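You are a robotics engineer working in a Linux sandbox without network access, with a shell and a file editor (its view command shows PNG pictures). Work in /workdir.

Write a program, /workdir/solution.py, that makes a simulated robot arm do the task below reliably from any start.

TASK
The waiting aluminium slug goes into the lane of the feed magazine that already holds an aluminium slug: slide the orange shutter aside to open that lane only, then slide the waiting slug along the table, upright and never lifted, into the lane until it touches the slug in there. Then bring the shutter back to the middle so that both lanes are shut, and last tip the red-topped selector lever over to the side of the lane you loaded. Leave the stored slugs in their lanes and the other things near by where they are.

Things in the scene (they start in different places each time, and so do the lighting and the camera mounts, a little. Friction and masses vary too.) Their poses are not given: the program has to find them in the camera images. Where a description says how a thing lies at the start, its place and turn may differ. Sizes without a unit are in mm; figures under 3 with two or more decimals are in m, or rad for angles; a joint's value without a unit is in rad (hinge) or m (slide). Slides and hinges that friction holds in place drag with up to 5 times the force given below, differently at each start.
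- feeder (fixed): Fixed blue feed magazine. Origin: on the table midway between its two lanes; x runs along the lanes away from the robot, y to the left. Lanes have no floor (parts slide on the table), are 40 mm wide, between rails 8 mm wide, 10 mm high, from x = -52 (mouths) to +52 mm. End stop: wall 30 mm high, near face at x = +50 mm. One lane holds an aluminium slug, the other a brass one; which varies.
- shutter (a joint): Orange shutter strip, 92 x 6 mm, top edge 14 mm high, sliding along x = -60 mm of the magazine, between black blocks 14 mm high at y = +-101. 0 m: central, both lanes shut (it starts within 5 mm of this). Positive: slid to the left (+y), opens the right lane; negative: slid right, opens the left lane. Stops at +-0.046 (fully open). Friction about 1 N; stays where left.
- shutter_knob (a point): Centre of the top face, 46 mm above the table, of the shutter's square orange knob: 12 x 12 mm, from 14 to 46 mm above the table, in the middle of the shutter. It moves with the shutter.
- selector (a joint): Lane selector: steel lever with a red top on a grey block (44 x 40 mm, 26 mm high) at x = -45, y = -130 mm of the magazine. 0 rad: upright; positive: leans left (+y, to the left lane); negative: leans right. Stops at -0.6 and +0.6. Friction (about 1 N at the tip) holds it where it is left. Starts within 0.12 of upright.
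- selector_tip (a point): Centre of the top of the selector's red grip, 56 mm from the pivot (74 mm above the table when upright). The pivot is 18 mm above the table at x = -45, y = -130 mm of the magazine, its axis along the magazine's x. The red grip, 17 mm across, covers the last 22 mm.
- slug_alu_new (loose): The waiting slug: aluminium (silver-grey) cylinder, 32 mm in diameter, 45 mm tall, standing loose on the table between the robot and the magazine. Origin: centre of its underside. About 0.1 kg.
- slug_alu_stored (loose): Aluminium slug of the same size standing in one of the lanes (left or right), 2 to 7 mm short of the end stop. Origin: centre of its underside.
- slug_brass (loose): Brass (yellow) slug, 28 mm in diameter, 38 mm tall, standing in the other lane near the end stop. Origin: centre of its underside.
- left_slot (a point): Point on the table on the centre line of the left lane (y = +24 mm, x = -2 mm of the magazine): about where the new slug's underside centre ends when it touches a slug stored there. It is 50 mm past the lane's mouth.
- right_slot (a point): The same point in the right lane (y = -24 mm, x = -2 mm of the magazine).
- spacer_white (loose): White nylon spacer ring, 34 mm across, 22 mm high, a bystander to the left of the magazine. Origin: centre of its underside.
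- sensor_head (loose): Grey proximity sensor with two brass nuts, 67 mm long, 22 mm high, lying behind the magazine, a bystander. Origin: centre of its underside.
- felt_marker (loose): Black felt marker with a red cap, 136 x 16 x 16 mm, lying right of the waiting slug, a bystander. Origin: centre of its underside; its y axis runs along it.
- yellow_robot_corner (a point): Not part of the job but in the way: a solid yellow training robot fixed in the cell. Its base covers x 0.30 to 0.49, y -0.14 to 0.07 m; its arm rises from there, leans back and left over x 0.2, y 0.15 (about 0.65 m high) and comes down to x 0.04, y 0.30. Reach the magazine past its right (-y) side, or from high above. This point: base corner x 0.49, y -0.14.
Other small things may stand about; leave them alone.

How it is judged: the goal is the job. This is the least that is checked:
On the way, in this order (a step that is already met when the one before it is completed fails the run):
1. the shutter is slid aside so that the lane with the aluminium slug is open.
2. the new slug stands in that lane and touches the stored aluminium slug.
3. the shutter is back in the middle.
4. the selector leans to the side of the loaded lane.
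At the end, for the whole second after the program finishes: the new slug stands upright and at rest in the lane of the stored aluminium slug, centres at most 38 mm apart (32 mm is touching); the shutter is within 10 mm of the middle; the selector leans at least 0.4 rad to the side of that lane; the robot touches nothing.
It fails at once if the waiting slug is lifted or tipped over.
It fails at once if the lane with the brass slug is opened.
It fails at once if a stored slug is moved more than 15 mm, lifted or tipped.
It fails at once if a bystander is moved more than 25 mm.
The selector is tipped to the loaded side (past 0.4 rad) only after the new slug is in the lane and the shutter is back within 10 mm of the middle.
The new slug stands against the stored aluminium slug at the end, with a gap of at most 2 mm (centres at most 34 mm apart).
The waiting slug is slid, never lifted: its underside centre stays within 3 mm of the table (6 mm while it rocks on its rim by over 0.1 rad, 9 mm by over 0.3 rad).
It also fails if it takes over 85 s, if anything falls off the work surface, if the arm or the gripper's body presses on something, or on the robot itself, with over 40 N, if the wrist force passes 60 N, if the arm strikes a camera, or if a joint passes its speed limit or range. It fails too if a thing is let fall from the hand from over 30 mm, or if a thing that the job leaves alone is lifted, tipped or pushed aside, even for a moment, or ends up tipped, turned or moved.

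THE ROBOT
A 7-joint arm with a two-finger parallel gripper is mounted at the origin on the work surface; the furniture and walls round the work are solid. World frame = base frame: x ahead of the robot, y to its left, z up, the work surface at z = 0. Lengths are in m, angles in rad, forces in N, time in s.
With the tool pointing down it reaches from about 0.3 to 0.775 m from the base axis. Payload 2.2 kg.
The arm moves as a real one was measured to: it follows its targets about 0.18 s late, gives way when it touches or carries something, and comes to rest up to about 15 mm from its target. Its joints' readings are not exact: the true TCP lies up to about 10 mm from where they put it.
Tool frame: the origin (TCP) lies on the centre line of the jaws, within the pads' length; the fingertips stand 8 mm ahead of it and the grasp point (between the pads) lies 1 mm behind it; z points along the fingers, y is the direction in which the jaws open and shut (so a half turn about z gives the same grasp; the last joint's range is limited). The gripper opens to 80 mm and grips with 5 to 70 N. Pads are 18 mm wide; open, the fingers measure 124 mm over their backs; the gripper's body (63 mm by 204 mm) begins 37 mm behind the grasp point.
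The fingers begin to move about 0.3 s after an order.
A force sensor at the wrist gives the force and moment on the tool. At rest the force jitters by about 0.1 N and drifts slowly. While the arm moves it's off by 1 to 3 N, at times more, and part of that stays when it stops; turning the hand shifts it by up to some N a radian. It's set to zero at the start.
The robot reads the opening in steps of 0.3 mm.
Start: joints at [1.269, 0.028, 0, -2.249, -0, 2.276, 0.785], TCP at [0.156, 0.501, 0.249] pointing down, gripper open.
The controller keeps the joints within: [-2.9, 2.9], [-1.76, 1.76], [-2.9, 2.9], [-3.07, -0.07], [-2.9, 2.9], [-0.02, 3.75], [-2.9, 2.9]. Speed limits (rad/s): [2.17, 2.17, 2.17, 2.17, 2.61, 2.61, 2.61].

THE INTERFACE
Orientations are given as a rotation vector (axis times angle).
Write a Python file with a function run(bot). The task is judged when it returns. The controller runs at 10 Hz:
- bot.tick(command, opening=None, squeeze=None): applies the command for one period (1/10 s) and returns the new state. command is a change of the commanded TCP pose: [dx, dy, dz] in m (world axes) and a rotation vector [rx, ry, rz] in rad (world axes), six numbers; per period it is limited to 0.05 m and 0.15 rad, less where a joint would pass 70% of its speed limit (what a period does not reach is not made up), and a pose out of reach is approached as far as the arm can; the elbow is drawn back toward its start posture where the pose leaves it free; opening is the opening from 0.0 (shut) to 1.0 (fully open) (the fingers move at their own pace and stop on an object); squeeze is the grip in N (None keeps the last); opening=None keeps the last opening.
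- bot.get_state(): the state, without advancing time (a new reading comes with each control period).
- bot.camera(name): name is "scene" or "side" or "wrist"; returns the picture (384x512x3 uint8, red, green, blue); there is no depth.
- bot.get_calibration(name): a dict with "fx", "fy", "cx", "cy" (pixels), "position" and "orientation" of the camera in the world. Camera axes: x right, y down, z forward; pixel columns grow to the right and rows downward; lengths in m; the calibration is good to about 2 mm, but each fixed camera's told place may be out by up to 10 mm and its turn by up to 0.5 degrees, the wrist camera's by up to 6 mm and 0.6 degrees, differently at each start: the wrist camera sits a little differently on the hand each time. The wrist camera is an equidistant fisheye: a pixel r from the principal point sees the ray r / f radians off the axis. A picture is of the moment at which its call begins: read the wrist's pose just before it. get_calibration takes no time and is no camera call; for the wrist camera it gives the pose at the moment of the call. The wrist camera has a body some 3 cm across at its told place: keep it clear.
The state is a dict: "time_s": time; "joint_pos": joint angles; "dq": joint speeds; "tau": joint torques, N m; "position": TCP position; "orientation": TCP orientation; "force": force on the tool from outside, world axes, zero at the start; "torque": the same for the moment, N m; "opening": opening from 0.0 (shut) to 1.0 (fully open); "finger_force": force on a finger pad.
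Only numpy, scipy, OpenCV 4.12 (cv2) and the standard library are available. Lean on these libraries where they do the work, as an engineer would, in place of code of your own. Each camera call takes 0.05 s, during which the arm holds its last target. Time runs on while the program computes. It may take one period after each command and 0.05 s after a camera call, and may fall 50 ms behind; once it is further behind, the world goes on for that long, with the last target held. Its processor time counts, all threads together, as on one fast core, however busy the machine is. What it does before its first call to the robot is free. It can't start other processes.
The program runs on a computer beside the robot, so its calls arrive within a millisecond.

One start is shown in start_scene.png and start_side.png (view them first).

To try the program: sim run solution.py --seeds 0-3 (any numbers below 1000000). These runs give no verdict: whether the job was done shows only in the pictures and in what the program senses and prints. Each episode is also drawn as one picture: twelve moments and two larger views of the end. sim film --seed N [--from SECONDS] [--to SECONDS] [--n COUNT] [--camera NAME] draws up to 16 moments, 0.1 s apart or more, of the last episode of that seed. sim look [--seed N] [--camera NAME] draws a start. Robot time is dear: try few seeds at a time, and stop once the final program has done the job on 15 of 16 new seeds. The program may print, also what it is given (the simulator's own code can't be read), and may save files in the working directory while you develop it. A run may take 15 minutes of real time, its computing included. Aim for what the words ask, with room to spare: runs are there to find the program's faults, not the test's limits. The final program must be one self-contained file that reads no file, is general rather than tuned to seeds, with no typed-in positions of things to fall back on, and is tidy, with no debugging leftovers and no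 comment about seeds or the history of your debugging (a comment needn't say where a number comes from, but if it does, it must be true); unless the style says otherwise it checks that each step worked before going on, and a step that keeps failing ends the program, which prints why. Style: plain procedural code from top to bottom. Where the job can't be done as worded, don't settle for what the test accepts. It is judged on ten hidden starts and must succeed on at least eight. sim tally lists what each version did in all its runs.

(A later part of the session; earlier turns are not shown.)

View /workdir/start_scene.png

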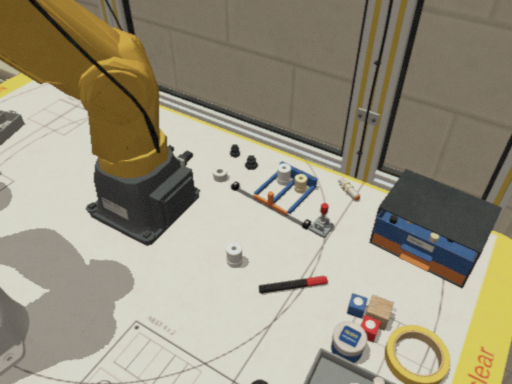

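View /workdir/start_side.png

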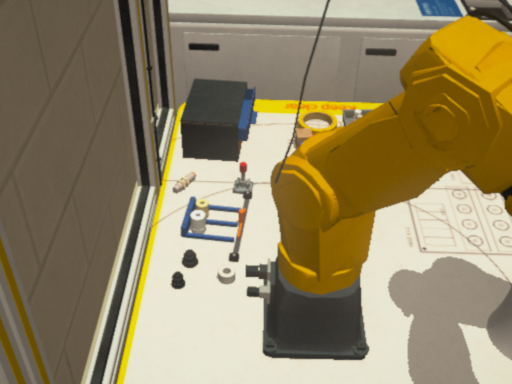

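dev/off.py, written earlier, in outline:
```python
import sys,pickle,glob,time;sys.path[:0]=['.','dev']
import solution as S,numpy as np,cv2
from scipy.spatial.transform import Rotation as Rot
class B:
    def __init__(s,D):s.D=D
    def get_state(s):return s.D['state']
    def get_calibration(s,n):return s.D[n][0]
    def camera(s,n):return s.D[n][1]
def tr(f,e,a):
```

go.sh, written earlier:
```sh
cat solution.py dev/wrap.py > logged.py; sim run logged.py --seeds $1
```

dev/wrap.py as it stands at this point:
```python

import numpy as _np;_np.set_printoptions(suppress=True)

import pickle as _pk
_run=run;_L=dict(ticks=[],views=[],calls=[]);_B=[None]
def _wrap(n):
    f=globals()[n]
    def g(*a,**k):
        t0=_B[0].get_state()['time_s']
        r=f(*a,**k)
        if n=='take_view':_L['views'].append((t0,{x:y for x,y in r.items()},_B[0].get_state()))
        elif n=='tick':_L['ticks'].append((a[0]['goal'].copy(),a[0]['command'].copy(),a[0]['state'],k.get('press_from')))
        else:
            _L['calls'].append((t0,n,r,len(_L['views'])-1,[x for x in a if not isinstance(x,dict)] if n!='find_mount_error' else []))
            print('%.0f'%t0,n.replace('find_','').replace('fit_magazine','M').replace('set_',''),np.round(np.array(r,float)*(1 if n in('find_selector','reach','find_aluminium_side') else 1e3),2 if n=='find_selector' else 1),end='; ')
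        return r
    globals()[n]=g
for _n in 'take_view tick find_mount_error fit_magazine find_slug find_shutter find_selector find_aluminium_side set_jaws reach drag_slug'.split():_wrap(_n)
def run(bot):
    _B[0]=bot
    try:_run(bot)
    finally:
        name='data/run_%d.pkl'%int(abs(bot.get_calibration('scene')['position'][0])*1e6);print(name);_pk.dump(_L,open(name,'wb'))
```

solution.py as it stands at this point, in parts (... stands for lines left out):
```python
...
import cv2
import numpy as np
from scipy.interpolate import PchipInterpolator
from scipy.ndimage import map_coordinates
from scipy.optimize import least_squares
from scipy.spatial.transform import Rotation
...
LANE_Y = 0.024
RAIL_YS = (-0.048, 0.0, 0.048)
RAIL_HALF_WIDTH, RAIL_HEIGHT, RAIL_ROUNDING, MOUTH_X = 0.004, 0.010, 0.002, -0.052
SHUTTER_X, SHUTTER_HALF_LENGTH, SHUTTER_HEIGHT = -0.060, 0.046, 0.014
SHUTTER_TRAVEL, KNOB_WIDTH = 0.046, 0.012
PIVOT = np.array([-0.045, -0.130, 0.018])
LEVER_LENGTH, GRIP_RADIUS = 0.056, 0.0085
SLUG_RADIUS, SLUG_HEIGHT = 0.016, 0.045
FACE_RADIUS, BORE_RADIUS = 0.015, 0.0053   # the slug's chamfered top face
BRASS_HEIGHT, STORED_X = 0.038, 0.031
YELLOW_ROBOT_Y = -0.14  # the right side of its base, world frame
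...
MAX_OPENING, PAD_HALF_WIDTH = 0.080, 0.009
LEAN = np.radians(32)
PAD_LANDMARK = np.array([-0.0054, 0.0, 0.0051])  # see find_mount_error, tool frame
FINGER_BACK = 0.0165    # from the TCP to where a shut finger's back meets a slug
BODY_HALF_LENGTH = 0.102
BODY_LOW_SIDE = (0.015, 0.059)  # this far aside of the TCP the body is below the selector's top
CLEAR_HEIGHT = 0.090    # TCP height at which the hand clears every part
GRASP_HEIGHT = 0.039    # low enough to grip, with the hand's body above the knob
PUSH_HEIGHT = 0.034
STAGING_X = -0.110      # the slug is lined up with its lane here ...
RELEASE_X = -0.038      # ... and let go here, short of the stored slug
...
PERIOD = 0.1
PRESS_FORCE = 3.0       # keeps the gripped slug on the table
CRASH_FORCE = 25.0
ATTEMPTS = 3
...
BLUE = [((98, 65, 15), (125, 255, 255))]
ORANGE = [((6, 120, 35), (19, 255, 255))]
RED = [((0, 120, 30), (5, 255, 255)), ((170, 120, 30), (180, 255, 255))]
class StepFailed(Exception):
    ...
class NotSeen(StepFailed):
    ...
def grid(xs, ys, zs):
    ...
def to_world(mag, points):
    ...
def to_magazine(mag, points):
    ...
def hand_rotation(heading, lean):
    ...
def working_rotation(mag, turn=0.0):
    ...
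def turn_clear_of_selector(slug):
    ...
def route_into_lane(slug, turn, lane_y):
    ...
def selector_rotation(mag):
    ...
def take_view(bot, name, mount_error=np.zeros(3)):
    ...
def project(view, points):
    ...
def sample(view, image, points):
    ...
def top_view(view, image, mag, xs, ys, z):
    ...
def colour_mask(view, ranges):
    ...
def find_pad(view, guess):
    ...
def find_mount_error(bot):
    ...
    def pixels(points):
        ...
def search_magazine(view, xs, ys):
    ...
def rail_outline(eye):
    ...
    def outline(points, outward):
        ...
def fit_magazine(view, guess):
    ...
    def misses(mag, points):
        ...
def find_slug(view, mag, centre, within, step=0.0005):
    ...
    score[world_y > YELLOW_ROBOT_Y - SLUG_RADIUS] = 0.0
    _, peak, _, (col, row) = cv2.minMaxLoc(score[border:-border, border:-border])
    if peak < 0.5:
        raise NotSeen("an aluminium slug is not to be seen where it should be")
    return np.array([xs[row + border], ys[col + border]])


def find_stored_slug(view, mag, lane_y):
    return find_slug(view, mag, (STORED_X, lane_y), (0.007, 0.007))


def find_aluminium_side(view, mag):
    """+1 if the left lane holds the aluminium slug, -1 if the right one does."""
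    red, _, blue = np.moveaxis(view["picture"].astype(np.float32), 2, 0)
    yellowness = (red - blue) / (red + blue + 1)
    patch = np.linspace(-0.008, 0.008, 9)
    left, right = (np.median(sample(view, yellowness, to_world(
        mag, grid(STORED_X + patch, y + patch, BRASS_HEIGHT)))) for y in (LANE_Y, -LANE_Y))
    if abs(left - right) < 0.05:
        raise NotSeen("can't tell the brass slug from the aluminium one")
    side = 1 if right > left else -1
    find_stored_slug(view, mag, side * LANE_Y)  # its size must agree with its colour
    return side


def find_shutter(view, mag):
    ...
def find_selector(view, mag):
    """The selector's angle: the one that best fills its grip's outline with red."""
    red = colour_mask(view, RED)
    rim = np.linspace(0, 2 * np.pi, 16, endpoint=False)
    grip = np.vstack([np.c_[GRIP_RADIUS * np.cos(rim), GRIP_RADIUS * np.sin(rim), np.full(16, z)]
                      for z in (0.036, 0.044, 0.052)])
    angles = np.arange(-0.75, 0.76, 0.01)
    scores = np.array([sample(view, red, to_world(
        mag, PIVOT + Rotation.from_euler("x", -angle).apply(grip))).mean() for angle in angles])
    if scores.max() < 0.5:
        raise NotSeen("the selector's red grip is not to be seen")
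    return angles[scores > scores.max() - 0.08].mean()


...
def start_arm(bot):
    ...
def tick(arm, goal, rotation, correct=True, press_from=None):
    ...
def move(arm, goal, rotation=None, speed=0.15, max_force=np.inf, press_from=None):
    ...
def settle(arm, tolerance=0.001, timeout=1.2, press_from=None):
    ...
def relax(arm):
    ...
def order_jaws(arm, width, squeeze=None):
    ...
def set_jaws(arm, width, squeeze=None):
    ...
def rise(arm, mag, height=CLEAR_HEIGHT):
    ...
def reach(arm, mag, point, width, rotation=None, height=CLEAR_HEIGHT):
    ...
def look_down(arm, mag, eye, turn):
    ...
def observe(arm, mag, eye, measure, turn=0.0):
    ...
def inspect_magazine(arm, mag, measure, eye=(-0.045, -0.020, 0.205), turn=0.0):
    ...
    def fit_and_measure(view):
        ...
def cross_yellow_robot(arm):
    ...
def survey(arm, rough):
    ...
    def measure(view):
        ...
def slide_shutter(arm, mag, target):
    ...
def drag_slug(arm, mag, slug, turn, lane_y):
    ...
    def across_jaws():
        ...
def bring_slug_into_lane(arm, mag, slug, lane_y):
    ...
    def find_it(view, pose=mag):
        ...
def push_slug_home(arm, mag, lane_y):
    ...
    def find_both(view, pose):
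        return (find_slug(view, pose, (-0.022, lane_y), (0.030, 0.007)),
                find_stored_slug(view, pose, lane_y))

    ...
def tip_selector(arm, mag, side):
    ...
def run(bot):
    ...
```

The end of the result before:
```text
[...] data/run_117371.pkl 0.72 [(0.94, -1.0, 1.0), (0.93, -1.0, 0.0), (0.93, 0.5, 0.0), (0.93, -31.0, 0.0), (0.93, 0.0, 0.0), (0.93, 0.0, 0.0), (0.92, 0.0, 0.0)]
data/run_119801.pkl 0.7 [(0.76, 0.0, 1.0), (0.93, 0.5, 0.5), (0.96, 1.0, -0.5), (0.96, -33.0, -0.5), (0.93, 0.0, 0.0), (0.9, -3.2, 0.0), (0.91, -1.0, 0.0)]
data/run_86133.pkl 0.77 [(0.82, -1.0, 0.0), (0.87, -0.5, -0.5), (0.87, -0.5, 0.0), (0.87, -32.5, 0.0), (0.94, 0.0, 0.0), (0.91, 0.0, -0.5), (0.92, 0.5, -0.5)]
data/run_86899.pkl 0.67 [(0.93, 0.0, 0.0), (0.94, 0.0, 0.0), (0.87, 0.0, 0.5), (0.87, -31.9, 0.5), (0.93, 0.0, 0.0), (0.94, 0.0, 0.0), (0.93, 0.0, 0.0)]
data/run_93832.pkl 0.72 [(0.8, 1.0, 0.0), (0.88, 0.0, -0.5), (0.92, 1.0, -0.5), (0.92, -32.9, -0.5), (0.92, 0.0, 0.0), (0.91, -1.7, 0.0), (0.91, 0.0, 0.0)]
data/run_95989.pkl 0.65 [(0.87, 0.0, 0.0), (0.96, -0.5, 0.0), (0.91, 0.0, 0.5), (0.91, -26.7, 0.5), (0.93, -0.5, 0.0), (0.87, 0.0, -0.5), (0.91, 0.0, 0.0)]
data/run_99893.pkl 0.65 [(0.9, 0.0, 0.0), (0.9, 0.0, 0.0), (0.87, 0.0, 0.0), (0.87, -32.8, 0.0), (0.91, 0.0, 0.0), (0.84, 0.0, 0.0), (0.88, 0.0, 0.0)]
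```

```bash
cd /workdir; python3 - <<'E'
s=open('solution.py').read()
def rep(a,b,n=1):
    global s
    assert s.count(a)==n,(a,s.count(a))
    s=s.replace(a,b)
rep('''    side = 1 if right > left else -1
    find_stored_slug(view, mag, side * LANE_Y)  # its size must agree with its colour
    return side
''','''    return 1 if right > left else -1
''')
rep('''def find_stored_slug(view, mag, lane_y):
    return find_slug(view, mag, (STORED_X, lane_y), (0.007, 0.007))


''','')
rep("find_stored_slug(view, pose, lane_y))","find_slug(view, pose, (STORED_X, lane_y), (0.007, 0.007)))")
open('solution.py','w').write(s)
E
sed -i "s/^            print('%.0f'/            if n not in('fit_magazine','reach') or r is False:print('%.0f'/" dev/wrap.py
sh go.sh 4;sh go.sh 7; sh go.sh 9-11; python3 dev/stats.py 5
```

```text
seed 4: ran (62.87 s, 0.37 s of it while the program computed)
  peaks (forces smoothed over 0.04 s; joint_speed as a share of its limit): {'wrist_N': 11.86, 'joint_speed': 0.51}
  printed:
    0 mount_error [-0.5 -1.1 -4.7]; 9 slug [-127.   47.]; 11 aluminium_side -1.0; 11 shutter -3.0; 14 jaws 11.9; 17 jaws 31.9; 20 shutter 45.5; 21 slug [-127.5   45.5]; 25 jaws 31.0; 25 drag_slug [-37.9 -24.6]; 30 jaws 50.1; 33 slug [-36.9 -25.1]; 33 slug [-36.5 -25. ]; 33 slug [ 30.5 -23. ]; 41 slug [  0.  -22.5]; 41 slug [ 32.5 -23.5]; 42 shutter 45.6; 45 jaws 11.9; 48 jaws 31.9; 51 shutter 1.6; 53 selector -0.01; 62 selector -0.69; done: right lane loaded
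    data/run_93832.pkl
seed 4 drawn, picture: /workdir/pics/film_30_4.png
1 run
seed 7: ran (65.16 s, 0.36 s of it while the program computed)
  peaks (forces smoothed over 0.04 s; joint_speed as a share of its limit): {'wrist_N': 12.29, 'joint_speed': 0.51}
  printed:
    0 mount_error [-0.7  0.7  2.3]; 9 slug [-140.  -69.]; 11 aluminium_side -1.0; 11 shutter 0.0; 14 jaws 11.9; 17 jaws 31.9; 20 shutter 45.3; 22 slug [-138.5  -73.5]; 25 jaws 31.0; 26 drag_slug [-38.  -24.3]; 32 jaws 50.1; 35 slug [-37.  -24.3]; 35 slug [-37.  -24.5]; 35 slug [ 30.5 -23. ]; 44 slug [ -0.5 -20.5]; 44 slug [ 32. -23.]; 44 shutter 45.4; 48 jaws 11.9; 50 jaws 31.9; 53 shutter 0.6; 55 selector -0.01; 64 selector -0.69; done: right lane loaded
    data/run_119801.pkl
seed 7 drawn, picture: /workdir/pics/film_31_7.png
1 run
seed 9: ran (66.26 s, 0.36 s of it while the program computed)
  peaks (forces smoothed over 0.04 s; joint_speed as a share of its limit): {'wrist_N': 7.82, 'joint_speed': 0.51}
  printed:
    0 mount_error [-0.  -3.5  2.1]; 9 slug [-176.   44.]; 11 aluminium_side 1.0; 11 shutter -4.2; 14 jaws 11.9; 16 jaws 31.9; 19 shutter -46.1; 20 slug [-178.   39.]; 24 jaws 31.0; 25 drag_slug [-38.   23.7]; 29 jaws 50.1; 32 slug [-36.   22.7]; 33 slug [-36.   22.5]; 33 slug [29.5 25. ]; 42 slug [-0.5 25.5]; 42 slug [32. 25.]; 42 shutter -46.2; 45 jaws 11.9; 48 jaws 31.9; 51 shutter -0.5; 54 selector -0.1; 65 selector 0.65; done: left lane loaded
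    data/run_110711.pkl
seed 10: ran (63.93 s, 0.42 s of it while the program computed)
  peaks (forces smoothed over 0.04 s; joint_speed as a share of its limit): {'wrist_N': 12.08, 'joint_speed': 0.49}
  printed:
    0 mount_error [ 4.   2.9 -2.3]; 9 slug [-200.  -45.]; 11 aluminium_side -1.0; 11 shutter 1.9; 14 jaws 11.9; 16 jaws 31.9; 20 shutter 45.6; 21 slug [-200.5  -50.5]; 25 jaws 31.0; 25 drag_slug [-37.9 -24.3]; 31 jaws 50.1; 34 slug [-36.4 -24.8]; 34 slug [-36.  -24.5]; 34 slug [ 28.5 -22. ]; 42 slug [ -1.5 -22. ]; 42 slug [ 30.5 -22.5]; 42 shutter 45.6; 46 jaws 11.9; 49 jaws 31.9; 52 shutter 1.5; 54 selector -0.13; 63 selector -0.65; done: right lane loaded
    data/run_118018.pkl
seed 11: ran (64.93 s, 0.42 s of it while the program computed)
  peaks (forces smoothed over 0.04 s; joint_speed as a share of its limit): {'wrist_N': 10.11, 'joint_speed': 0.52}
  printed:
    0 mount_error [ 5.3 -2.5 -1.3]; 9 slug [-245.   -6.]; 11 aluminium_side 1.0; 11 shutter -3.9; 14 jaws 11.9; 17 jaws 31.9; 19 shutter -46.1; 21 slug [-245.5  -16. ]; 24 jaws 31.0; 25 drag_slug [-37.6  24. ]; 31 jaws 50.1; 35 slug [-34.1  23.5]; 35 slug [-34.5  23.5]; 35 slug [26.5 25.5]; 43 slug [-1.5 24.5]; 43 slug [31.  25.5]; 44 shutter -45.7; 47 jaws 11.9; 49 jaws 31.9; 52 shutter -1.6; 54 selector -0.03; 64 selector 0.67; done: left lane loaded
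    data/run_118226.pkl
seed 9 drawn, picture: /workdir/pics/film_34_9.png
seed 10 drawn, picture: /workdir/pics/film_34_10.png
seed 11 drawn, picture: /workdir/pics/film_34_11.png
3 run
data/run_93832.pkl mag [ 0.6   -0.322  0.003 -0.144] T 61.5 yellow clr 70 at 8.0 Fmax 10.1 at 58.6
   descent err [5.4 2.8] Fdesc 1.0 zmin 28.6 | drag z -0.1 1.3 Fz 1.8 3.9 Fxy 1.8 yerr 0.7
   peaks [0.8, 0.87, 0.92, 0.92, 0.92, 0.91, 0.9] sel [(-0.01, 0.57), (-0.69, 0.77)] col 0.17
data/run_119801.pkl mag [ 0.548 -0.293  0.001 -0.104] T 63.8 yellow clr 77 at 9.9 Fmax 10.9 at 60.0
   descent err [4.6 3.4] Fdesc 1.3 zmin 28.3 | drag z -0.4 1.1 Fz 0.3 7.8 Fxy 2.3 yerr 0.5
   peaks [0.76, 0.94, 0.95, 0.96, 0.94, 0.89, 0.9] sel [(-0.01, 0.85), (-0.69, 0.87)] col 0.24
data/run_118018.pkl mag [ 0.59  -0.288  0.002 -0.125] T 62.6 yellow clr 63 at 8.3 Fmax 8.6 at 59.4
   descent err [5.1 3.1] Fdesc 1.0 zmin 29.1 | drag z -0.0 1.7 Fz 2.2 3.9 Fxy 1.9 yerr 0.7
   peaks [0.86, 0.95, 0.95, 0.95, 0.92, 0.87, 0.89] sel [(-0.13, 0.67), (-0.65, 0.81)] col 0.24
data/run_118226.pkl mag [ 0.616 -0.323  0.003 -0.171] T 63.6 yellow clr 64 at 40.2 Fmax 7.4 at 48.3
   descent err [5.6 2.6] Fdesc 0.9 zmin 29.3 | drag z -0.1 2.2 Fz 1.9 3.8 Fxy 1.5 yerr 1.1
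   peaks [0.97, 0.97, 0.96, 0.96, 0.97, 0.98, 0.96] sel [(-0.03, 0.69), (0.67, 0.79)] col -0.25
data/run_110711.pkl mag [ 0.556 -0.334  0.001  0.043] T 64.9 yellow clr 78 at 8.0 Fmax 8.0 at 60.8
   descent err [4.4 3.7] Fdesc 0.8 zmin 28.8 | drag z -0.1 1.5 Fz 1.8 4.0 Fxy 1.9 yerr 0.6
   peaks [0.91, 0.95, 0.92, 0.92, 0.96, 0.95, 0.95] sel [(-0.1, 0.51), (0.65, 0.69)] col -0.17
```

```bash
cd /workdir; cat > dev/o9.py <<'E'
from off import *
import os
o=[]
for f in ('110711','93832','118018','118226'):
    L=pickle.load(open('data/run_%s.pkl'%f,'rb'));r=[]
    for t,n,res,vi,a in L['calls']:
        if n=='find_selector':
            v=L['views'][vi][1];S.find_selector(v,*a);g=last['grip'];im=cv2.resize(v['picture'][...,::-1],None,fx=4,fy=4,interpolation=0)
            mk=cv2.resize(S.colour_mask(v,S.RED).astype('u1'),None,fx=4,fy=4,interpolation=0);cv2.drawContours(im,cv2.findContours(mk,1,1)[0],-1,(0,255,255))
            P=S.project(v,S.to_world(a[0],S.PIVOT+Rot.from_euler('x',-res).apply(g)))*4+1.5
            for p in P:cv2.circle(im,tuple(p.round().astype(int)),1,(0,255,0),-1)
            u,w=P.mean(0).astype(int);r.append(im[w-200:w+200,u-200:u+200])
    o.append(np.vstack(r))
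cv2.imwrite('pics/t.png',np.hstack(o))
E
python3 dev/o9.py
```

View /workdir/pics/t.png

View /workdir/pics/film_34_9.png

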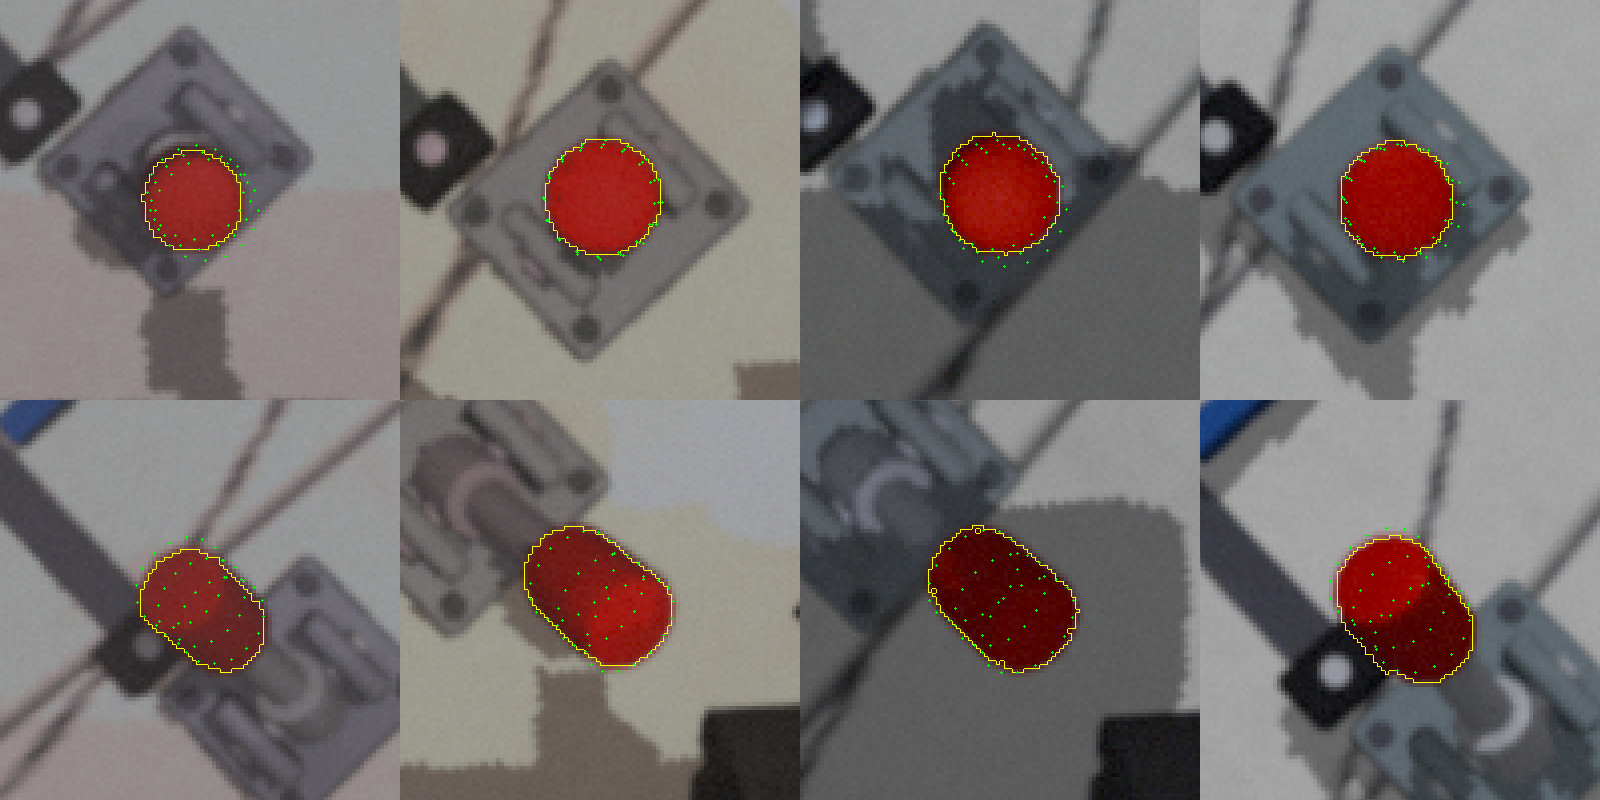

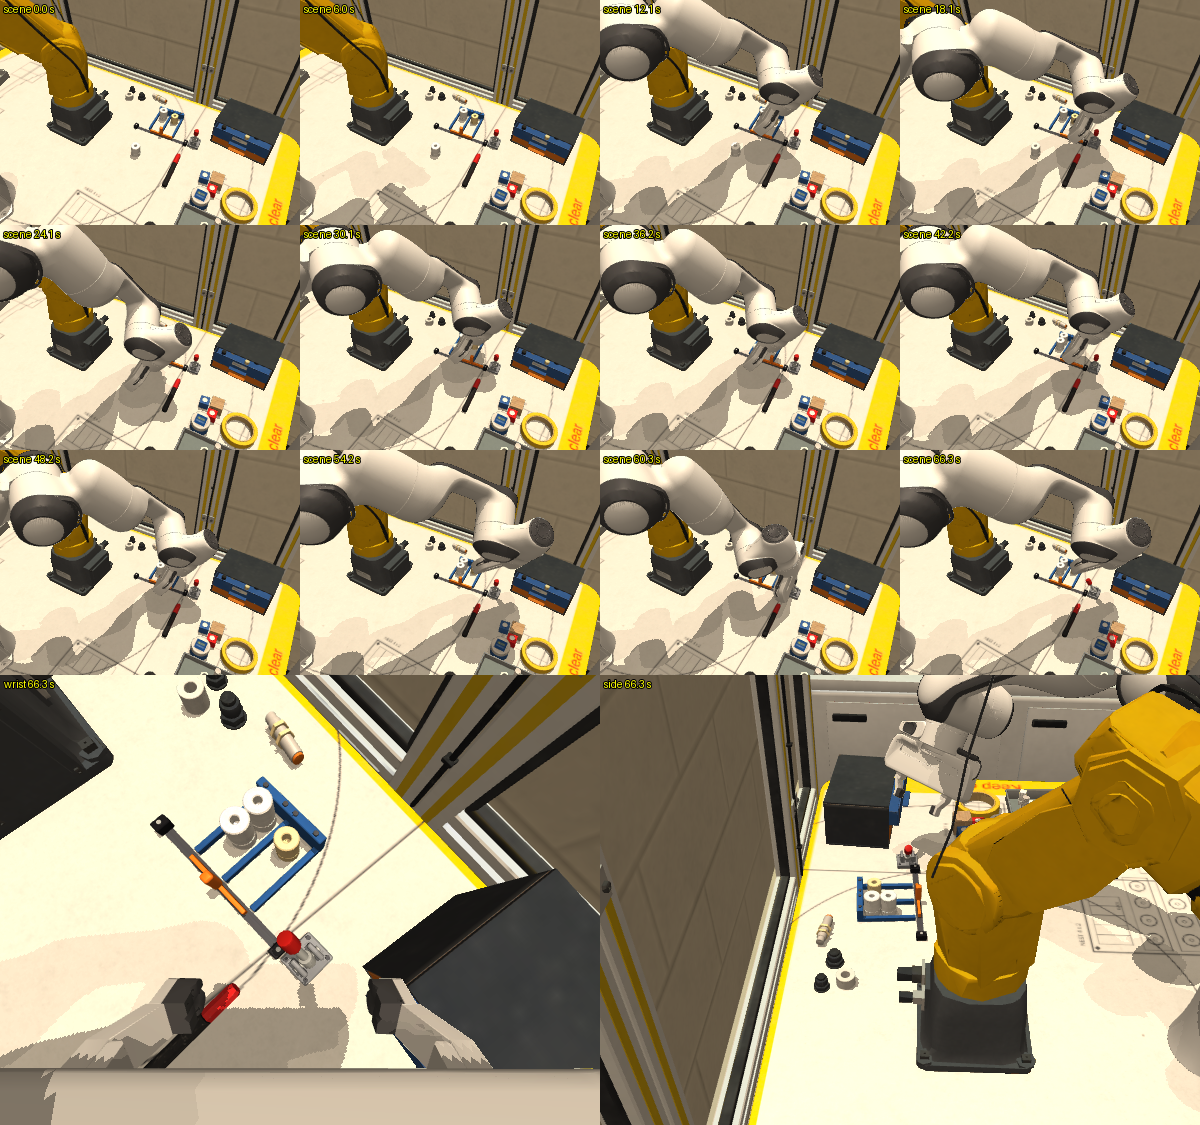

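```bash
cd /workdir; python3 - <<'E'
s=open('solution.py').read()
a=s.index("    rim = np.linspace");b=s.index("    angles = np.arange(-0.75")
s=s[:a]+'''    ring = 0.7 * GRIP_RADIUS * np.exp(2j * np.pi * np.arange(16) / 16)
    grip = np.vstack([np.c_[ring.real, ring.imag, np.full(16, LEVER_LENGTH - below_top)]
                      for below_top in (0.0, 0.010, 0.020)])
'''+s[b:]
s=s.replace("the one that best fills its grip's outline with red","the one that puts its grip on the most red")
open('solution.py','w').write(s)
E
python3 dev/stats.py 9 | grep -o 'sel.*'; cat solution.py
```

```text
sel [(0.01, 1.0), (-0.68, 1.0)] col 0.23
sel [(0.07, 1.0), (0.64, 1.0)] col -0.23
sel [(0.02, 1.0), (0.67, 1.0)] col -0.14
sel [(0.02, 1.0), (0.62, 1.0)] col -0.24
sel [(-0.01, 1.0), (-0.69, 1.0)] col 0.17
sel [(-0.01, 1.0), (-0.69, 1.0)] col 0.24
sel [(-0.13, 1.0), (-0.65, 1.0)] col 0.24
sel [(-0.03, 1.0), (0.67, 1.0)] col -0.25
sel [(-0.1, 1.0), (0.65, 1.0)] col -0.17
"""Load the waiting aluminium slug into its lane of the feed magazine.

The hand crosses the yellow robot from high above, then works with its jaws
along the lanes and its body leaning to the right: upright, the forearm would
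hit the yellow robot. Lengths are in m, angles in rad, forces in N. A magazine
pose is (x, y, table height, yaw) in the frame of the arm's own readings.
"""
import cv2
import numpy as np
from scipy.interpolate import PchipInterpolator
from scipy.ndimage import map_coordinates
from scipy.optimize import least_squares
from scipy.spatial.transform import Rotation

# The magazine and its parts, in the magazine's frame.
LANE_Y = 0.024
RAIL_YS = (-0.048, 0.0, 0.048)
RAIL_HALF_WIDTH, RAIL_HEIGHT, RAIL_ROUNDING, MOUTH_X = 0.004, 0.010, 0.002, -0.052
SHUTTER_X, SHUTTER_HALF_LENGTH, SHUTTER_HEIGHT = -0.060, 0.046, 0.014
SHUTTER_TRAVEL, KNOB_WIDTH = 0.046, 0.012
PIVOT = np.array([-0.045, -0.130, 0.018])
LEVER_LENGTH, GRIP_RADIUS = 0.056, 0.0085
SLUG_RADIUS, SLUG_HEIGHT = 0.016, 0.045
FACE_RADIUS, BORE_RADIUS = 0.015, 0.0053   # the slug's chamfered top face
BRASS_HEIGHT, STORED_X = 0.038, 0.031
YELLOW_ROBOT_Y = -0.14  # the right side of its base, world frame

# The hand.
MAX_OPENING, PAD_HALF_WIDTH = 0.080, 0.009
LEAN = np.radians(32)
PAD_LANDMARK = np.array([-0.0054, 0.0, 0.0051])  # see find_mount_error, tool frame
FINGER_BACK = 0.0165    # from the TCP to where a shut finger's back meets a slug
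BODY_HALF_LENGTH = 0.102
BODY_LOW_SIDE = (0.015, 0.059)  # this far aside of the TCP the body is below the selector's top
CLEAR_HEIGHT = 0.090    # TCP height at which the hand clears every part
GRASP_HEIGHT = 0.039    # low enough to grip, with the hand's body above the knob
PUSH_HEIGHT = 0.034
STAGING_X = -0.110      # the slug is lined up with its lane here ...
RELEASE_X = -0.038      # ... and let go here, short of the stored slug

# Motion.
PERIOD = 0.1
PRESS_FORCE = 3.0       # keeps the gripped slug on the table
CRASH_FORCE = 25.0
ATTEMPTS = 3

# Hue, saturation and value ranges.
BLUE = [((98, 65, 15), (125, 255, 255))]
ORANGE = [((6, 120, 35), (19, 255, 255))]
RED = [((0, 120, 30), (5, 255, 255)), ((170, 120, 30), (180, 255, 255))]


class StepFailed(Exception):
    """The job can't go on; the message says why."""


class NotSeen(StepFailed):
    """A picture doesn't show what was looked for."""


# ---------------------------------------------------------------- geometry

def grid(xs, ys, zs):
    """All combinations of the given coordinates, one point per row."""
    return np.stack(np.meshgrid(xs, ys, zs, indexing="ij"), -1).reshape(-1, 3)


def to_world(mag, points):
    return Rotation.from_euler("z", mag[3]).apply(points) + mag[:3]


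def to_magazine(mag, points):
    return Rotation.from_euler("z", -mag[3]).apply(points - mag[:3])


def hand_rotation(heading, lean):
    """Tool down, camera towards `heading`, body leaning the opposite way."""
    return Rotation.from_euler("xyz", [np.pi, -lean, heading])


def working_rotation(mag, turn=0.0):
    """Jaws along the lanes (or turned from them), body leaning to the right."""
    return hand_rotation(mag[3] + np.pi / 2 + turn, LEAN)


def turn_clear_of_selector(slug):
    """The least turn of the hand that keeps its body off the selector at the slug."""
    dx, dy = PIVOT[:2] - slug
    for turn in sorted(np.radians(np.arange(-60, 31, 5)), key=abs):
        along = dx * np.cos(turn) + dy * np.sin(turn)
        aside = dx * np.sin(turn) - dy * np.cos(turn)
        gap_along = max(along - BODY_HALF_LENGTH, 0.0)
        gap_aside = max(BODY_LOW_SIDE[0] - aside, aside - BODY_LOW_SIDE[1], 0.0)
        if np.hypot(gap_along, gap_aside) > 0.027:
            return turn
    raise StepFailed("the slug stands too near the selector to be gripped")


def route_into_lane(slug, turn, lane_y):
    """Where the slug is taken, and how the hand is turned there, leg by leg."""
    route = []
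    if slug[1] < -0.044:
        # Here the hand's body is level with the selector: go round behind it.
        away = slug - PIVOT[:2]
        if turn != 0.0 and np.linalg.norm(away) < 0.145:
            route.append((PIVOT[:2] + 0.150 * away / np.linalg.norm(away), turn))
        route.append((np.array([-0.175, -LANE_Y]), 0.0))
    return route + [(np.array([x, lane_y]), 0.0) for x in (STAGING_X, RELEASE_X)]


def selector_rotation(mag):
    """Hand for pushing the selector with the side of its shut fingers.

    Pitched back, which keeps the elbow high, and leaning away from the
    toolbox on the right or the yellow robot on the left, whichever is nearer.
    """
    lean = np.interp(to_world(mag, PIVOT)[1], [-0.46, -0.34], [-0.2, 0.2])
    pitch = Rotation.from_rotvec(-0.35 * np.array([-np.sin(mag[3]), np.cos(mag[3]), 0.0]))
    return pitch * hand_rotation(mag[3] + np.pi / 2, lean)


# ------------------------------------------------------------------ vision

def take_view(bot, name, mount_error=np.zeros(3)):
    """A white-balanced picture together with the calibration it was taken with."""
    view = dict(bot.get_calibration(name))
    tool = Rotation.from_rotvec(bot.get_state()["orientation"])
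    view["position"] = view["position"] + tool.apply(mount_error)
    view["rotation"] = Rotation.from_rotvec(view["orientation"])
    view["fisheye"] = name == "wrist"
    picture = bot.camera(name)
    # The table fills most of the picture: take its colour for white.
    white = np.percentile(picture[::4, ::4], 70, axis=(0, 1))
    view["picture"] = cv2.transform(picture, np.diag(white.mean() / white))
    return view


def project(view, points):
    """Pixel (column, row) of each world point."""
    p = view["rotation"].apply(np.atleast_2d(points) - view["position"], inverse=True)
    if view["fisheye"]:
        off_axis = np.hypot(p[:, 0], p[:, 1]) + 1e-12
        scale = np.arctan2(off_axis, p[:, 2]) / off_axis
    else:
        scale = 1 / p[:, 2]
    return p[:, :2] * scale[:, None] * [view["fx"], view["fy"]] + [view["cx"], view["cy"]]


def sample(view, image, points):
    """Values of a one-channel image where the world points are seen."""
    return map_coordinates(image, project(view, points).T[::-1], order=1, mode="nearest")


def top_view(view, image, mag, xs, ys, z):
    """The image mapped onto a level plane; rows follow xs and columns ys."""
    pixels = project(view, to_world(mag, grid(xs, ys, z)))
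    pixels = pixels.astype(np.float32).reshape(len(xs), len(ys), 2)
    return cv2.remap(image, pixels, None, cv2.INTER_LINEAR)


def colour_mask(view, ranges):
    hsv = cv2.cvtColor(view["picture"], cv2.COLOR_RGB2HSV)
    return np.any([cv2.inRange(hsv, *r) for r in ranges], axis=0).astype(np.float32)


def find_pad(view, guess):
    """Pixel of the innermost edge of the black finger pad near pixel `guess`."""
    left, top = np.round(guess).astype(int) - (40, 55)
    grey = cv2.blur(view["picture"].mean(axis=2), (3, 3))[top:top + 110, left:left + 80]
    darkest, _, (col, row), _ = cv2.minMaxLoc(cv2.blur(grey, (15, 31))[30:-30, 15:-15])
    col, row = col + 15, row + 30
    dark = cv2.morphologyEx(np.uint8(grey < darkest + 22), cv2.MORPH_OPEN, np.ones((5, 5)))
    cols = np.flatnonzero(dark[row - 12:row + 12].mean(axis=0) > 0.2)
    cols = max(np.split(cols, np.flatnonzero(np.diff(cols) > 12) + 1), key=len)
    edge, outward = (cols[-1], -1) if guess[0] < view["cx"] else (cols[0], 1)
    rows = np.flatnonzero(dark[:, edge + outward * np.arange(14)].any(axis=1))
    rows = rows[abs(rows - row) < 48]
    return np.array([left + edge, top + (rows[0] + rows[-1]) / 2])


def find_mount_error(bot):
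    """Shift of the wrist camera (tool frame) that explains where it sees the open pads."""
    state = bot.get_state()
    view = take_view(bot, "wrist")
    tool = Rotation.from_rotvec(state["orientation"])
    sides = grid(0.0, [-MAX_OPENING / 2, MAX_OPENING / 2], 0.0)

    def pixels(points):
        return project(view, state["position"] + tool.apply(points))

    seen = np.array([find_pad(view, guess) for guess in pixels(1.15 * sides)])
    fit = least_squares(lambda shift: (pixels(PAD_LANDMARK + sides - shift) - seen).ravel(),
                        np.zeros(3), x_scale=1e-3)
    if np.linalg.norm(fit.x) > 0.009 or abs(fit.fun).max() > 4:
        print("finger pads unclear: using the wrist camera's told place")
        return np.zeros(3)
    return fit.x


def search_magazine(view, xs, ys):
    """Rough magazine pose: the best match of its rails and shutter within the area."""
    blue = top_view(view, colour_mask(view, BLUE), np.zeros(4), xs, ys, RAIL_HEIGHT / 2)
    orange = top_view(view, colour_mask(view, ORANGE), np.zeros(4), xs, ys, RAIL_HEIGHT)
    step = xs[1] - xs[0]
    span = np.arange(-round(0.08 / step), round(0.08 / step) + 1) * step
    best_score, best_pose = 0.0, None
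    for yaw in np.radians(np.arange(-30, 31, 3)):
        x, y, _ = to_magazine(np.array([0, 0, 0, yaw]), grid(span, span, 0.0)).T
        from_rail = abs(y[:, None] - RAIL_YS).min(axis=1)
        along = (x > MOUTH_X) & (x < 0.015)
        rails = along & (from_rail < RAIL_HALF_WIDTH)
        near = (x > -0.078) & (x < 0.015) & (abs(y) < 0.07)
        strip = (abs(x - SHUTTER_X) < 0.004) & (abs(y) < SHUTTER_HALF_LENGTH)
        kernels = [part / part.sum() - (near & ~part) / (near & ~part).sum()
                   for part in (rails, strip)]
        score = sum(cv2.filter2D(image, -1, kernel.reshape(len(span), -1))
                    for image, kernel in zip((blue, orange), kernels))
        _, peak, _, (col, row) = cv2.minMaxLoc(score)
        if peak > best_score:
            best_score, best_pose = peak, np.array([xs[row], ys[col], 0.0, yaw])
    if best_score < 0.8:
        raise NotSeen("the magazine is not to be seen")
    return best_pose


def rail_outline(eye):
    """Points on the outlines of the rails' flanks and of their ends, as seen from `eye`."""
    def outline(points, outward):
        # A face turned towards the eye ends at its foot, a hidden one at its top.
        core = points - RAIL_ROUNDING * outward
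        across = (eye - core[0]) @ outward
        core[:, 2] = RAIL_ROUNDING if across > 0 else RAIL_HEIGHT - RAIL_ROUNDING
        normal = outward * eye[2] - [0.0, 0.0, across]
        return core + RAIL_ROUNDING * normal / np.linalg.norm(normal)

    flanks = [outline(grid(np.linspace(-0.047, 0.015, 16), rail + side * RAIL_HALF_WIDTH, 0.0),
                      np.array([0.0, side, 0.0])) for rail in RAIL_YS for side in (-1, 1)]
    # The knob may hide the middle rail's end.
    ends = [outline(grid(MOUTH_X, rail + np.linspace(-0.002, 0.002, 8), 0.0),
                    np.array([-1.0, 0.0, 0.0])) for rail in RAIL_YS[::2]]
    return np.vstack(flanks), np.vstack(ends)


def fit_magazine(view, guess):
    """Exact magazine pose: puts the rails' outlines on the edges of the blue region."""
    blue = cv2.morphologyEx(np.uint8(colour_mask(view, BLUE)), cv2.MORPH_OPEN, np.ones((3, 3)))
    edge_distance = cv2.GaussianBlur(
        cv2.distanceTransform(1 - blue, cv2.DIST_L2, 5)
        - cv2.distanceTransform(blue, cv2.DIST_L2, 5), (3, 3), 0)
    flanks, ends = rail_outline(to_magazine(guess, view["position"]))

    def misses(mag, points):
        return sample(view, edge_distance, to_world(mag, points))

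    # The flanks place it across the lanes and the ends along them; then all is refined.
    mag = guess
    shifts = np.linspace(-0.012, 0.012, 33)
    for points, offsets in ((flanks, grid(0.0, shifts, 0.0)), (ends, grid(shifts, 0.0, 0.0))):
        mag = min((np.r_[origin, mag[3]] for origin in to_world(mag, offsets)),
                  key=lambda pose: np.minimum(abs(misses(pose, points)), 4).sum())
    mag = least_squares(misses, mag, args=(np.vstack([flanks, ends]),), loss="cauchy",
                        x_scale=[1e-3, 1e-3, 3e-3, 1e-2]).x
    if any(np.mean(abs(misses(mag, points)) < 1.5) < 0.55 for points in (flanks, ends)):
        raise NotSeen("the magazine's rails don't match the picture")
    return mag


def find_slug(view, mag, centre, within, step=0.0005):
    """Centre (magazine x, y) of the slug's top that lies `within` (x, y) of `centre`.

    Aluminium has nearly the table's colour, so this looks for the round edges
    of the top face and its bore, whichever way their contrast goes.
    """
    border = round(0.020 / step)
    xs, ys = (c + step * np.arange(-round(r / step) - border, round(r / step) + border + 1)
              for c, r in zip(centre, within))
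    logs = cv2.GaussianBlur(np.log(view["picture"] + np.float32(20)), (0, 0), 1.0)
    brightness_and_tint = np.dstack([logs.mean(axis=2), logs[..., 0] - logs[..., 2]])
    gx, gy = np.gradient(top_view(view, brightness_and_tint, mag, xs, ys, SLUG_HEIGHT),
                         step / 0.001, axis=(0, 1))
    strength = (gx ** 2 + gy ** 2).sum(axis=2) + 0.004 ** 2
    span = step * np.arange(-border, border + 1)
    x, y = np.meshgrid(span, span, indexing="ij")
    rings = [np.exp(-((np.hypot(x, y) - r) / 0.0007) ** 2) for r in (FACE_RADIUS, BORE_RADIUS)]
    weight = 0.65 * rings[0] / rings[0].sum() + 0.35 * rings[1] / rings[1].sum()
    double_angle = 2 * np.arctan2(y, x)
    score = (cv2.filter2D((gx ** 2 - gy ** 2).sum(axis=2) / strength, -1,
                          weight * np.cos(double_angle))
             + cv2.filter2D((2 * gx * gy).sum(axis=2) / strength, -1,
                            weight * np.sin(double_angle)))
    world_y = to_world(mag, grid(xs, ys, 0.0))[:, 1].reshape(score.shape)
    score[world_y > YELLOW_ROBOT_Y - SLUG_RADIUS] = 0.0
    _, peak, _, (col, row) = cv2.minMaxLoc(score[border:-border, border:-border])
    if peak < 0.5:
        raise NotSeen("an aluminium slug is not to be seen where it should be")
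    return np.array([xs[row + border], ys[col + border]])


def find_aluminium_side(view, mag):
    """+1 if the left lane holds the aluminium slug, -1 if the right one does."""
    red, _, blue = np.moveaxis(view["picture"].astype(np.float32), 2, 0)
    yellowness = (red - blue) / (red + blue + 1)
    patch = np.linspace(-0.008, 0.008, 9)
    left, right = (np.median(sample(view, yellowness, to_world(
        mag, grid(STORED_X + patch, y + patch, BRASS_HEIGHT)))) for y in (LANE_Y, -LANE_Y))
    if abs(left - right) < 0.05:
        raise NotSeen("can't tell the brass slug from the aluminium one")
    return 1 if right > left else -1


def find_shutter(view, mag):
    """How far the shutter stands to the left of the middle."""
    orange = colour_mask(view, ORANGE)
    ys = np.arange(-0.1, 0.1, 0.00025)
    profile = top_view(view, orange, mag, SHUTTER_X + np.linspace(-0.002, 0.002, 5), ys,
                       SHUTTER_HEIGHT).mean(axis=0)
    strip = ys[profile > 0.5]
    if len(strip) == 0 or abs(np.ptp(strip) - 2 * SHUTTER_HALF_LENGTH) > 0.008:
        raise NotSeen("the shutter is not to be seen")
    return (strip[0] + strip[-1]) / 2


def find_selector(view, mag):
    """The selector's angle: the one that puts its grip on the most red."""
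    red = colour_mask(view, RED)
    ring = 0.7 * GRIP_RADIUS * np.exp(2j * np.pi * np.arange(16) / 16)
    grip = np.vstack([np.c_[ring.real, ring.imag, np.full(16, LEVER_LENGTH - below_top)]
                      for below_top in (0.0, 0.010, 0.020)])
    angles = np.arange(-0.75, 0.76, 0.01)
    scores = np.array([sample(view, red, to_world(
        mag, PIVOT + Rotation.from_euler("x", -angle).apply(grip))).mean() for angle in angles])
    if scores.max() < 0.5:
        raise NotSeen("the selector's red grip is not to be seen")
    return angles[scores > scores.max() - 0.08].mean()


# ------------------------------------------------------------------ motion

def start_arm(bot):
    """The record of what the arm was last told and what it last reported."""
    state = bot.get_state()
    return {"bot": bot, "state": state,
            "mount_error": find_mount_error(bot),
            "goal": state["position"].copy(),      # where the TCP should be
            "last_goal": state["position"].copy(),
            "command": state["position"].copy(),   # where it is told to be
            "correction": np.zeros(3),             # offsets friction and load
            "error": np.zeros(3),
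            "rotation": Rotation.from_rotvec(state["orientation"])}


def tick(arm, goal, rotation, correct=True, press_from=None):
    """One control period towards `goal`, with PI feedback against the joints' friction.

    With `press_from`, the vertical force read when unloaded, the height
    follows the force instead, so that the hand presses down by PRESS_FORCE.
    """
    command = goal + arm["correction"] + 0.4 * arm["error"]
    turn = (rotation * arm["rotation"].inv()).as_rotvec()
    state = arm["bot"].tick(np.r_[command - arm["command"], turn])
    # The arm runs 0.18 s late, so it is compared with the goal of that time.
    error = 0.2 * arm["goal"] + 0.8 * arm["last_goal"] - state["position"]
    error = np.clip(error, -0.008, 0.008) if correct else np.zeros(3)
    correction = np.clip(arm["correction"] + 0.25 * error, -0.014, 0.014)
    if press_from is not None:
        error[2] = 0.0
        excess = state["force"][2] - press_from - PRESS_FORCE
        correction[2] = np.clip(arm["correction"][2] + 0.0003 * excess, -0.014, -0.0065)
    arm.update(state=state, goal=goal, last_goal=arm["goal"], command=command,
               rotation=rotation, correction=correction, error=error)
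    if np.linalg.norm(state["force"]) > CRASH_FORCE:
        raise StepFailed("the hand has run into something")


def move(arm, goal, rotation=None, speed=0.15, max_force=np.inf, press_from=None):
    """Move in a straight line. Stops and returns False if the force changes by `max_force`."""
    start, start_rotation, start_force = arm["goal"], arm["rotation"], arm["state"]["force"]
    turn = np.zeros(3) if rotation is None else (rotation * start_rotation.inv()).as_rotvec()
    duration = max(np.linalg.norm(goal - start) / speed, np.linalg.norm(turn) / 0.7, 0.4)
    for u in np.linspace(0, 1, int(np.ceil(duration / PERIOD)) + 1)[1:]:
        s = u * u * (3 - 2 * u)
        tick(arm, start + s * (goal - start), Rotation.from_rotvec(s * turn) * start_rotation,
             correct=speed <= 0.06, press_from=press_from)
        if np.linalg.norm(arm["state"]["force"] - start_force) > max_force:
            relax(arm)
            return False
    return True


def settle(arm, tolerance=0.001, timeout=1.2, press_from=None):
    """Wait for the TCP to come to its goal."""
    axes = 3 if press_from is None else 2
    for _ in range(round(timeout / PERIOD)):
        tick(arm, arm["goal"], arm["rotation"], press_from=press_from)
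        if abs(arm["goal"] - arm["state"]["position"])[:axes].max() < tolerance:
            break


def relax(arm):
    """Stop pushing: make the place where the TCP is its goal, with a slight downward bias."""
    here = arm["state"]["position"]
    arm.update(goal=here, correction=np.array([0.0, 0.0, -0.003]), error=np.zeros(3))
    tick(arm, here, arm["rotation"], correct=False)


def order_jaws(arm, width, squeeze=None):
    arm["state"] = arm["bot"].tick(np.zeros(6), width / MAX_OPENING, squeeze)


def set_jaws(arm, width, squeeze=None):
    """Move the fingers, wait for them to stop and return the width they stopped at."""
    widths = []
    while len(widths) < 5 or (abs(widths[-1] - widths[-2]) > 0.0004 and len(widths) < 25):
        order_jaws(arm, width, squeeze)
        widths.append(arm["state"]["opening"] * MAX_OPENING)
    return widths[-1]


def rise(arm, mag, height=CLEAR_HEIGHT):
    """Go straight up, then open the jaws out of the camera's way."""
    move(arm, np.r_[arm["goal"][:2], mag[2] + height], speed=0.05)
    order_jaws(arm, MAX_OPENING)


def reach(arm, mag, point, width, rotation=None, height=CLEAR_HEIGHT):
    """Come down on a point of the magazine's frame from above; False if blocked."""
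    order_jaws(arm, width)
    move(arm, to_world(mag, [point[0], point[1], height]), rotation)
    settle(arm, tolerance=0.002)
    arrived = move(arm, to_world(mag, point), speed=0.03, max_force=6.0)
    if arrived:
        settle(arm)
    return arrived


def look_down(arm, mag, eye, turn):
    """A wrist picture from the point `eye` of the magazine's frame, with the arm at rest."""
    bot = arm["bot"]
    state = bot.get_state()
    mount = Rotation.from_rotvec(state["orientation"]).apply(
        bot.get_calibration("wrist")["position"] - state["position"], inverse=True)
    rotation = working_rotation(mag, turn)
    goal = to_world(mag, eye) - rotation.apply(mount)
    if np.linalg.norm(goal - arm["goal"]) > 0.008:
        move(arm, goal, rotation)
    for _ in range(10):
        before = arm["state"]["position"]
        tick(arm, arm["goal"], arm["rotation"], correct=False)
        if np.linalg.norm(arm["state"]["position"] - before) < 0.0004:
            break
    return take_view(bot, "wrist", arm["mount_error"])


def observe(arm, mag, eye, measure, turn=0.0):
    """The result of measure(view), tried from other eye points while it can't see."""
    for shift in ([0.0, 0.0, 0.0], [0.015, 0.015, 0.030], [-0.015, -0.020, 0.030]):
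        try:
            return measure(look_down(arm, mag, np.add(eye, shift), turn))
        except NotSeen as problem:
            reason = str(problem)
    raise StepFailed(reason)


def inspect_magazine(arm, mag, measure, eye=(-0.045, -0.020, 0.205), turn=0.0):
    """A fresh magazine pose and the result of measure(view, pose), from one close picture."""
    def fit_and_measure(view):
        pose = fit_magazine(view, mag)
        return pose, measure(view, pose)

    return observe(arm, mag, eye, fit_and_measure, turn)


# ------------------------------------------------------------------- steps

def cross_yellow_robot(arm):
    """Go up, over the yellow robot and down on its right."""
    x, y, z = arm["goal"]
    start = np.arctan2(y, x)
    # Time, then the TCP's bearing, radius and height, then the hand's heading and lean.
    route = np.array([[0.0, start, np.hypot(x, y), z, start, 0.0],
                      [1.0, start, 0.53, 0.50, start, 0.2],
                      [2.0, start, 0.37, 0.78, start, 0.5],
                      [4.4, -0.70, 0.37, 0.78, -0.70, 0.5],
                      [5.8, -0.72, 0.52, 0.50, 0.10, 0.2]])
    path = PchipInterpolator(route[:, 0], route[:, 1:])
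    for t in np.arange(PERIOD, route[-1, 0] + PERIOD / 2, PERIOD):
        bearing, radius, height, heading, lean = path(t)
        goal = np.array([radius * np.cos(bearing), radius * np.sin(bearing), height])
        tick(arm, goal, hand_rotation(heading, lean), correct=False)


def survey(arm, rough):
    """The magazine's pose and the waiting slug's place, from one high picture."""
    def measure(view):
        around = np.arange(-0.13, 0.13, 0.0015)
        mag = fit_magazine(view, search_magazine(view, rough[0] + around, rough[1] + around))
        return mag, find_slug(view, mag, (-0.195, 0.0), (0.105, 0.170), step=0.001)

    return observe(arm, rough, [-0.130, -0.055, 0.340], measure)


def slide_shutter(arm, mag, target):
    """Bring the shutter to `target` by its knob; returns the latest magazine pose."""
    for attempt in range(ATTEMPTS + 1):
        mag, place = inspect_magazine(arm, mag, find_shutter)
        if abs(place - target) < 0.0035:
            return mag
        if attempt == ATTEMPTS:
            raise StepFailed(f"the shutter stays at {place:.3f} m instead of {target:.3f} m")
        if reach(arm, mag, [SHUTTER_X, place, GRASP_HEIGHT], 0.032):
            if abs(set_jaws(arm, 0.0, 30.0) - KNOB_WIDTH) < 0.003:
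                relax(arm)
                held = to_magazine(mag, arm["goal"])
                # Aiming 4 % long takes an opening shutter right up to its stop.
                held[1] += 1.04 * target - place
                move(arm, to_world(mag, held), speed=0.04, max_force=18.0)
                settle(arm, timeout=0.6)
                relax(arm)
            set_jaws(arm, 0.032)
        rise(arm, mag)


def drag_slug(arm, mag, slug, turn, lane_y):
    """Slide the gripped slug to the lane and into it; returns where it is left."""
    def across_jaws():
        direction = Rotation.from_euler("z", -mag[3]).apply(arm["rotation"].apply([1, 0, 0]))[:2]
        return direction / np.linalg.norm(direction)

    relax(arm)
    # The jaws have centred the slug between them, but not across the pads.
    held = to_magazine(mag, arm["goal"])
    offset = (held[:2] - slug) @ across_jaws()
    unloaded = arm["state"]["force"][2]
    for _ in range(5):
        tick(arm, arm["goal"], arm["rotation"], press_from=unloaded)
    for place, turn in route_into_lane(slug, turn, lane_y):
        tcp = place + offset * np.array([-np.sin(turn), np.cos(turn)])
        if not move(arm, to_world(mag, [*tcp, held[2]]), working_rotation(mag, turn),
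                    speed=0.04, max_force=10.0, press_from=unloaded):
            break
        if place[0] >= STAGING_X:
            settle(arm, tolerance=0.0012, press_from=unloaded)
    relax(arm)
    return to_magazine(mag, arm["goal"])[:2] - offset * across_jaws()


def bring_slug_into_lane(arm, mag, slug, lane_y):
    """Grip the slug and slide it into the lane; returns the latest magazine pose."""
    def find_it(view, pose=mag):
        return find_slug(view, pose, slug, (0.018, 0.018))

    for _ in range(ATTEMPTS):
        slug = observe(arm, mag, [*slug, 0.220], find_it)
        turn = turn_clear_of_selector(slug)
        if reach(arm, mag, [*slug, GRASP_HEIGHT], 0.052, working_rotation(mag, turn)):
            if abs(set_jaws(arm, 0.0, 45.0) - 2 * SLUG_RADIUS) < 0.003:
                slug = drag_slug(arm, mag, slug, turn, lane_y)
            set_jaws(arm, 0.050)
        rise(arm, mag)
        if slug[0] > MOUTH_X:
            mag, slug = inspect_magazine(arm, mag, find_it)
            if abs(slug[1] - lane_y) < 0.006:
                return mag
    raise StepFailed("the slug won't go into the lane")


def push_slug_home(arm, mag, lane_y):
    """Close the gap to the stored slug with the back of a finger; returns the magazine pose."""
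    def find_both(view, pose):
        return (find_slug(view, pose, (-0.022, lane_y), (0.030, 0.007)),
                find_slug(view, pose, (STORED_X, lane_y), (0.007, 0.007)))

    for attempt in range(ATTEMPTS + 1):
        mag, (slug, stored) = inspect_magazine(arm, mag, find_both)
        gap = np.linalg.norm(stored - slug) - 2 * SLUG_RADIUS
        if gap < 0.001:
            return mag
        if attempt == ATTEMPTS:
            raise StepFailed(f"the slug stays {gap * 1000:.1f} mm short of the stored one")
        behind = np.array([slug[0] - SLUG_RADIUS - FINGER_BACK, lane_y + 0.002, PUSH_HEIGHT])
        if reach(arm, mag, behind - [0.010, 0.0, 0.0], 0.0):
            beyond = behind + [gap + 0.002 + 0.001 * attempt, 0.0, 0.0]
            if move(arm, to_world(mag, beyond), speed=0.018, max_force=4.0):
                settle(arm, timeout=0.5)
            # A finger that rose from here would catch the slug's rim.
            relax(arm)
            move(arm, to_world(mag, to_magazine(mag, arm["goal"]) - [0.016, 0.0, 0.0]), speed=0.04)
            settle(arm, tolerance=0.004)
        rise(arm, mag)


def tip_selector(arm, mag, side):
    """Push the selector over to its stop on `side`."""
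    push_height, clear_height = 0.067, 0.115
    for attempt in range(ATTEMPTS + 1):
        mag, angle = inspect_magazine(arm, mag, find_selector, [*PIVOT[:2], 0.250], -np.pi / 4)
        if side * angle > 0.5:
            return
        if attempt == ATTEMPTS:
            raise StepFailed(f"the selector stays at {angle:.2f} rad")
        # Come down beside the lever, then push to a few mm past where it meets its stop.
        top = min(side * LEVER_LENGTH * np.sin(angle), 0.0)
        beside = PIVOT[1] + side * (top - GRIP_RADIUS - PAD_HALF_WIDTH - 0.009)
        beyond = PIVOT[1] + side * (0.014 + 0.003 * attempt)
        if reach(arm, mag, [PIVOT[0], beside, push_height], 0.0, selector_rotation(mag), clear_height):
            if move(arm, to_world(mag, [PIVOT[0], beyond, push_height]), speed=0.025, max_force=14.0):
                settle(arm, timeout=0.5)
            relax(arm)
        rise(arm, mag, clear_height)


def run(bot):
    try:
        arm = start_arm(bot)
        rough = search_magazine(take_view(bot, "scene"),
                                np.arange(0.25, 0.8, 0.002), np.arange(-0.7, 0.1, 0.002))
        cross_yellow_robot(arm)
        mag, slug = survey(arm, rough)
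        mag, side = inspect_magazine(arm, mag, find_aluminium_side)
        lane_y = side * LANE_Y

        mag = slide_shutter(arm, mag, -side * SHUTTER_TRAVEL)
        mag = bring_slug_into_lane(arm, mag, slug, lane_y)
        mag = push_slug_home(arm, mag, lane_y)
        mag = slide_shutter(arm, mag, 0.0)
        tip_selector(arm, mag, side)
        print(f"done: {'left' if side > 0 else 'right'} lane loaded")
    except StepFailed as reason:
        print(f"stopped: {reason}")
```

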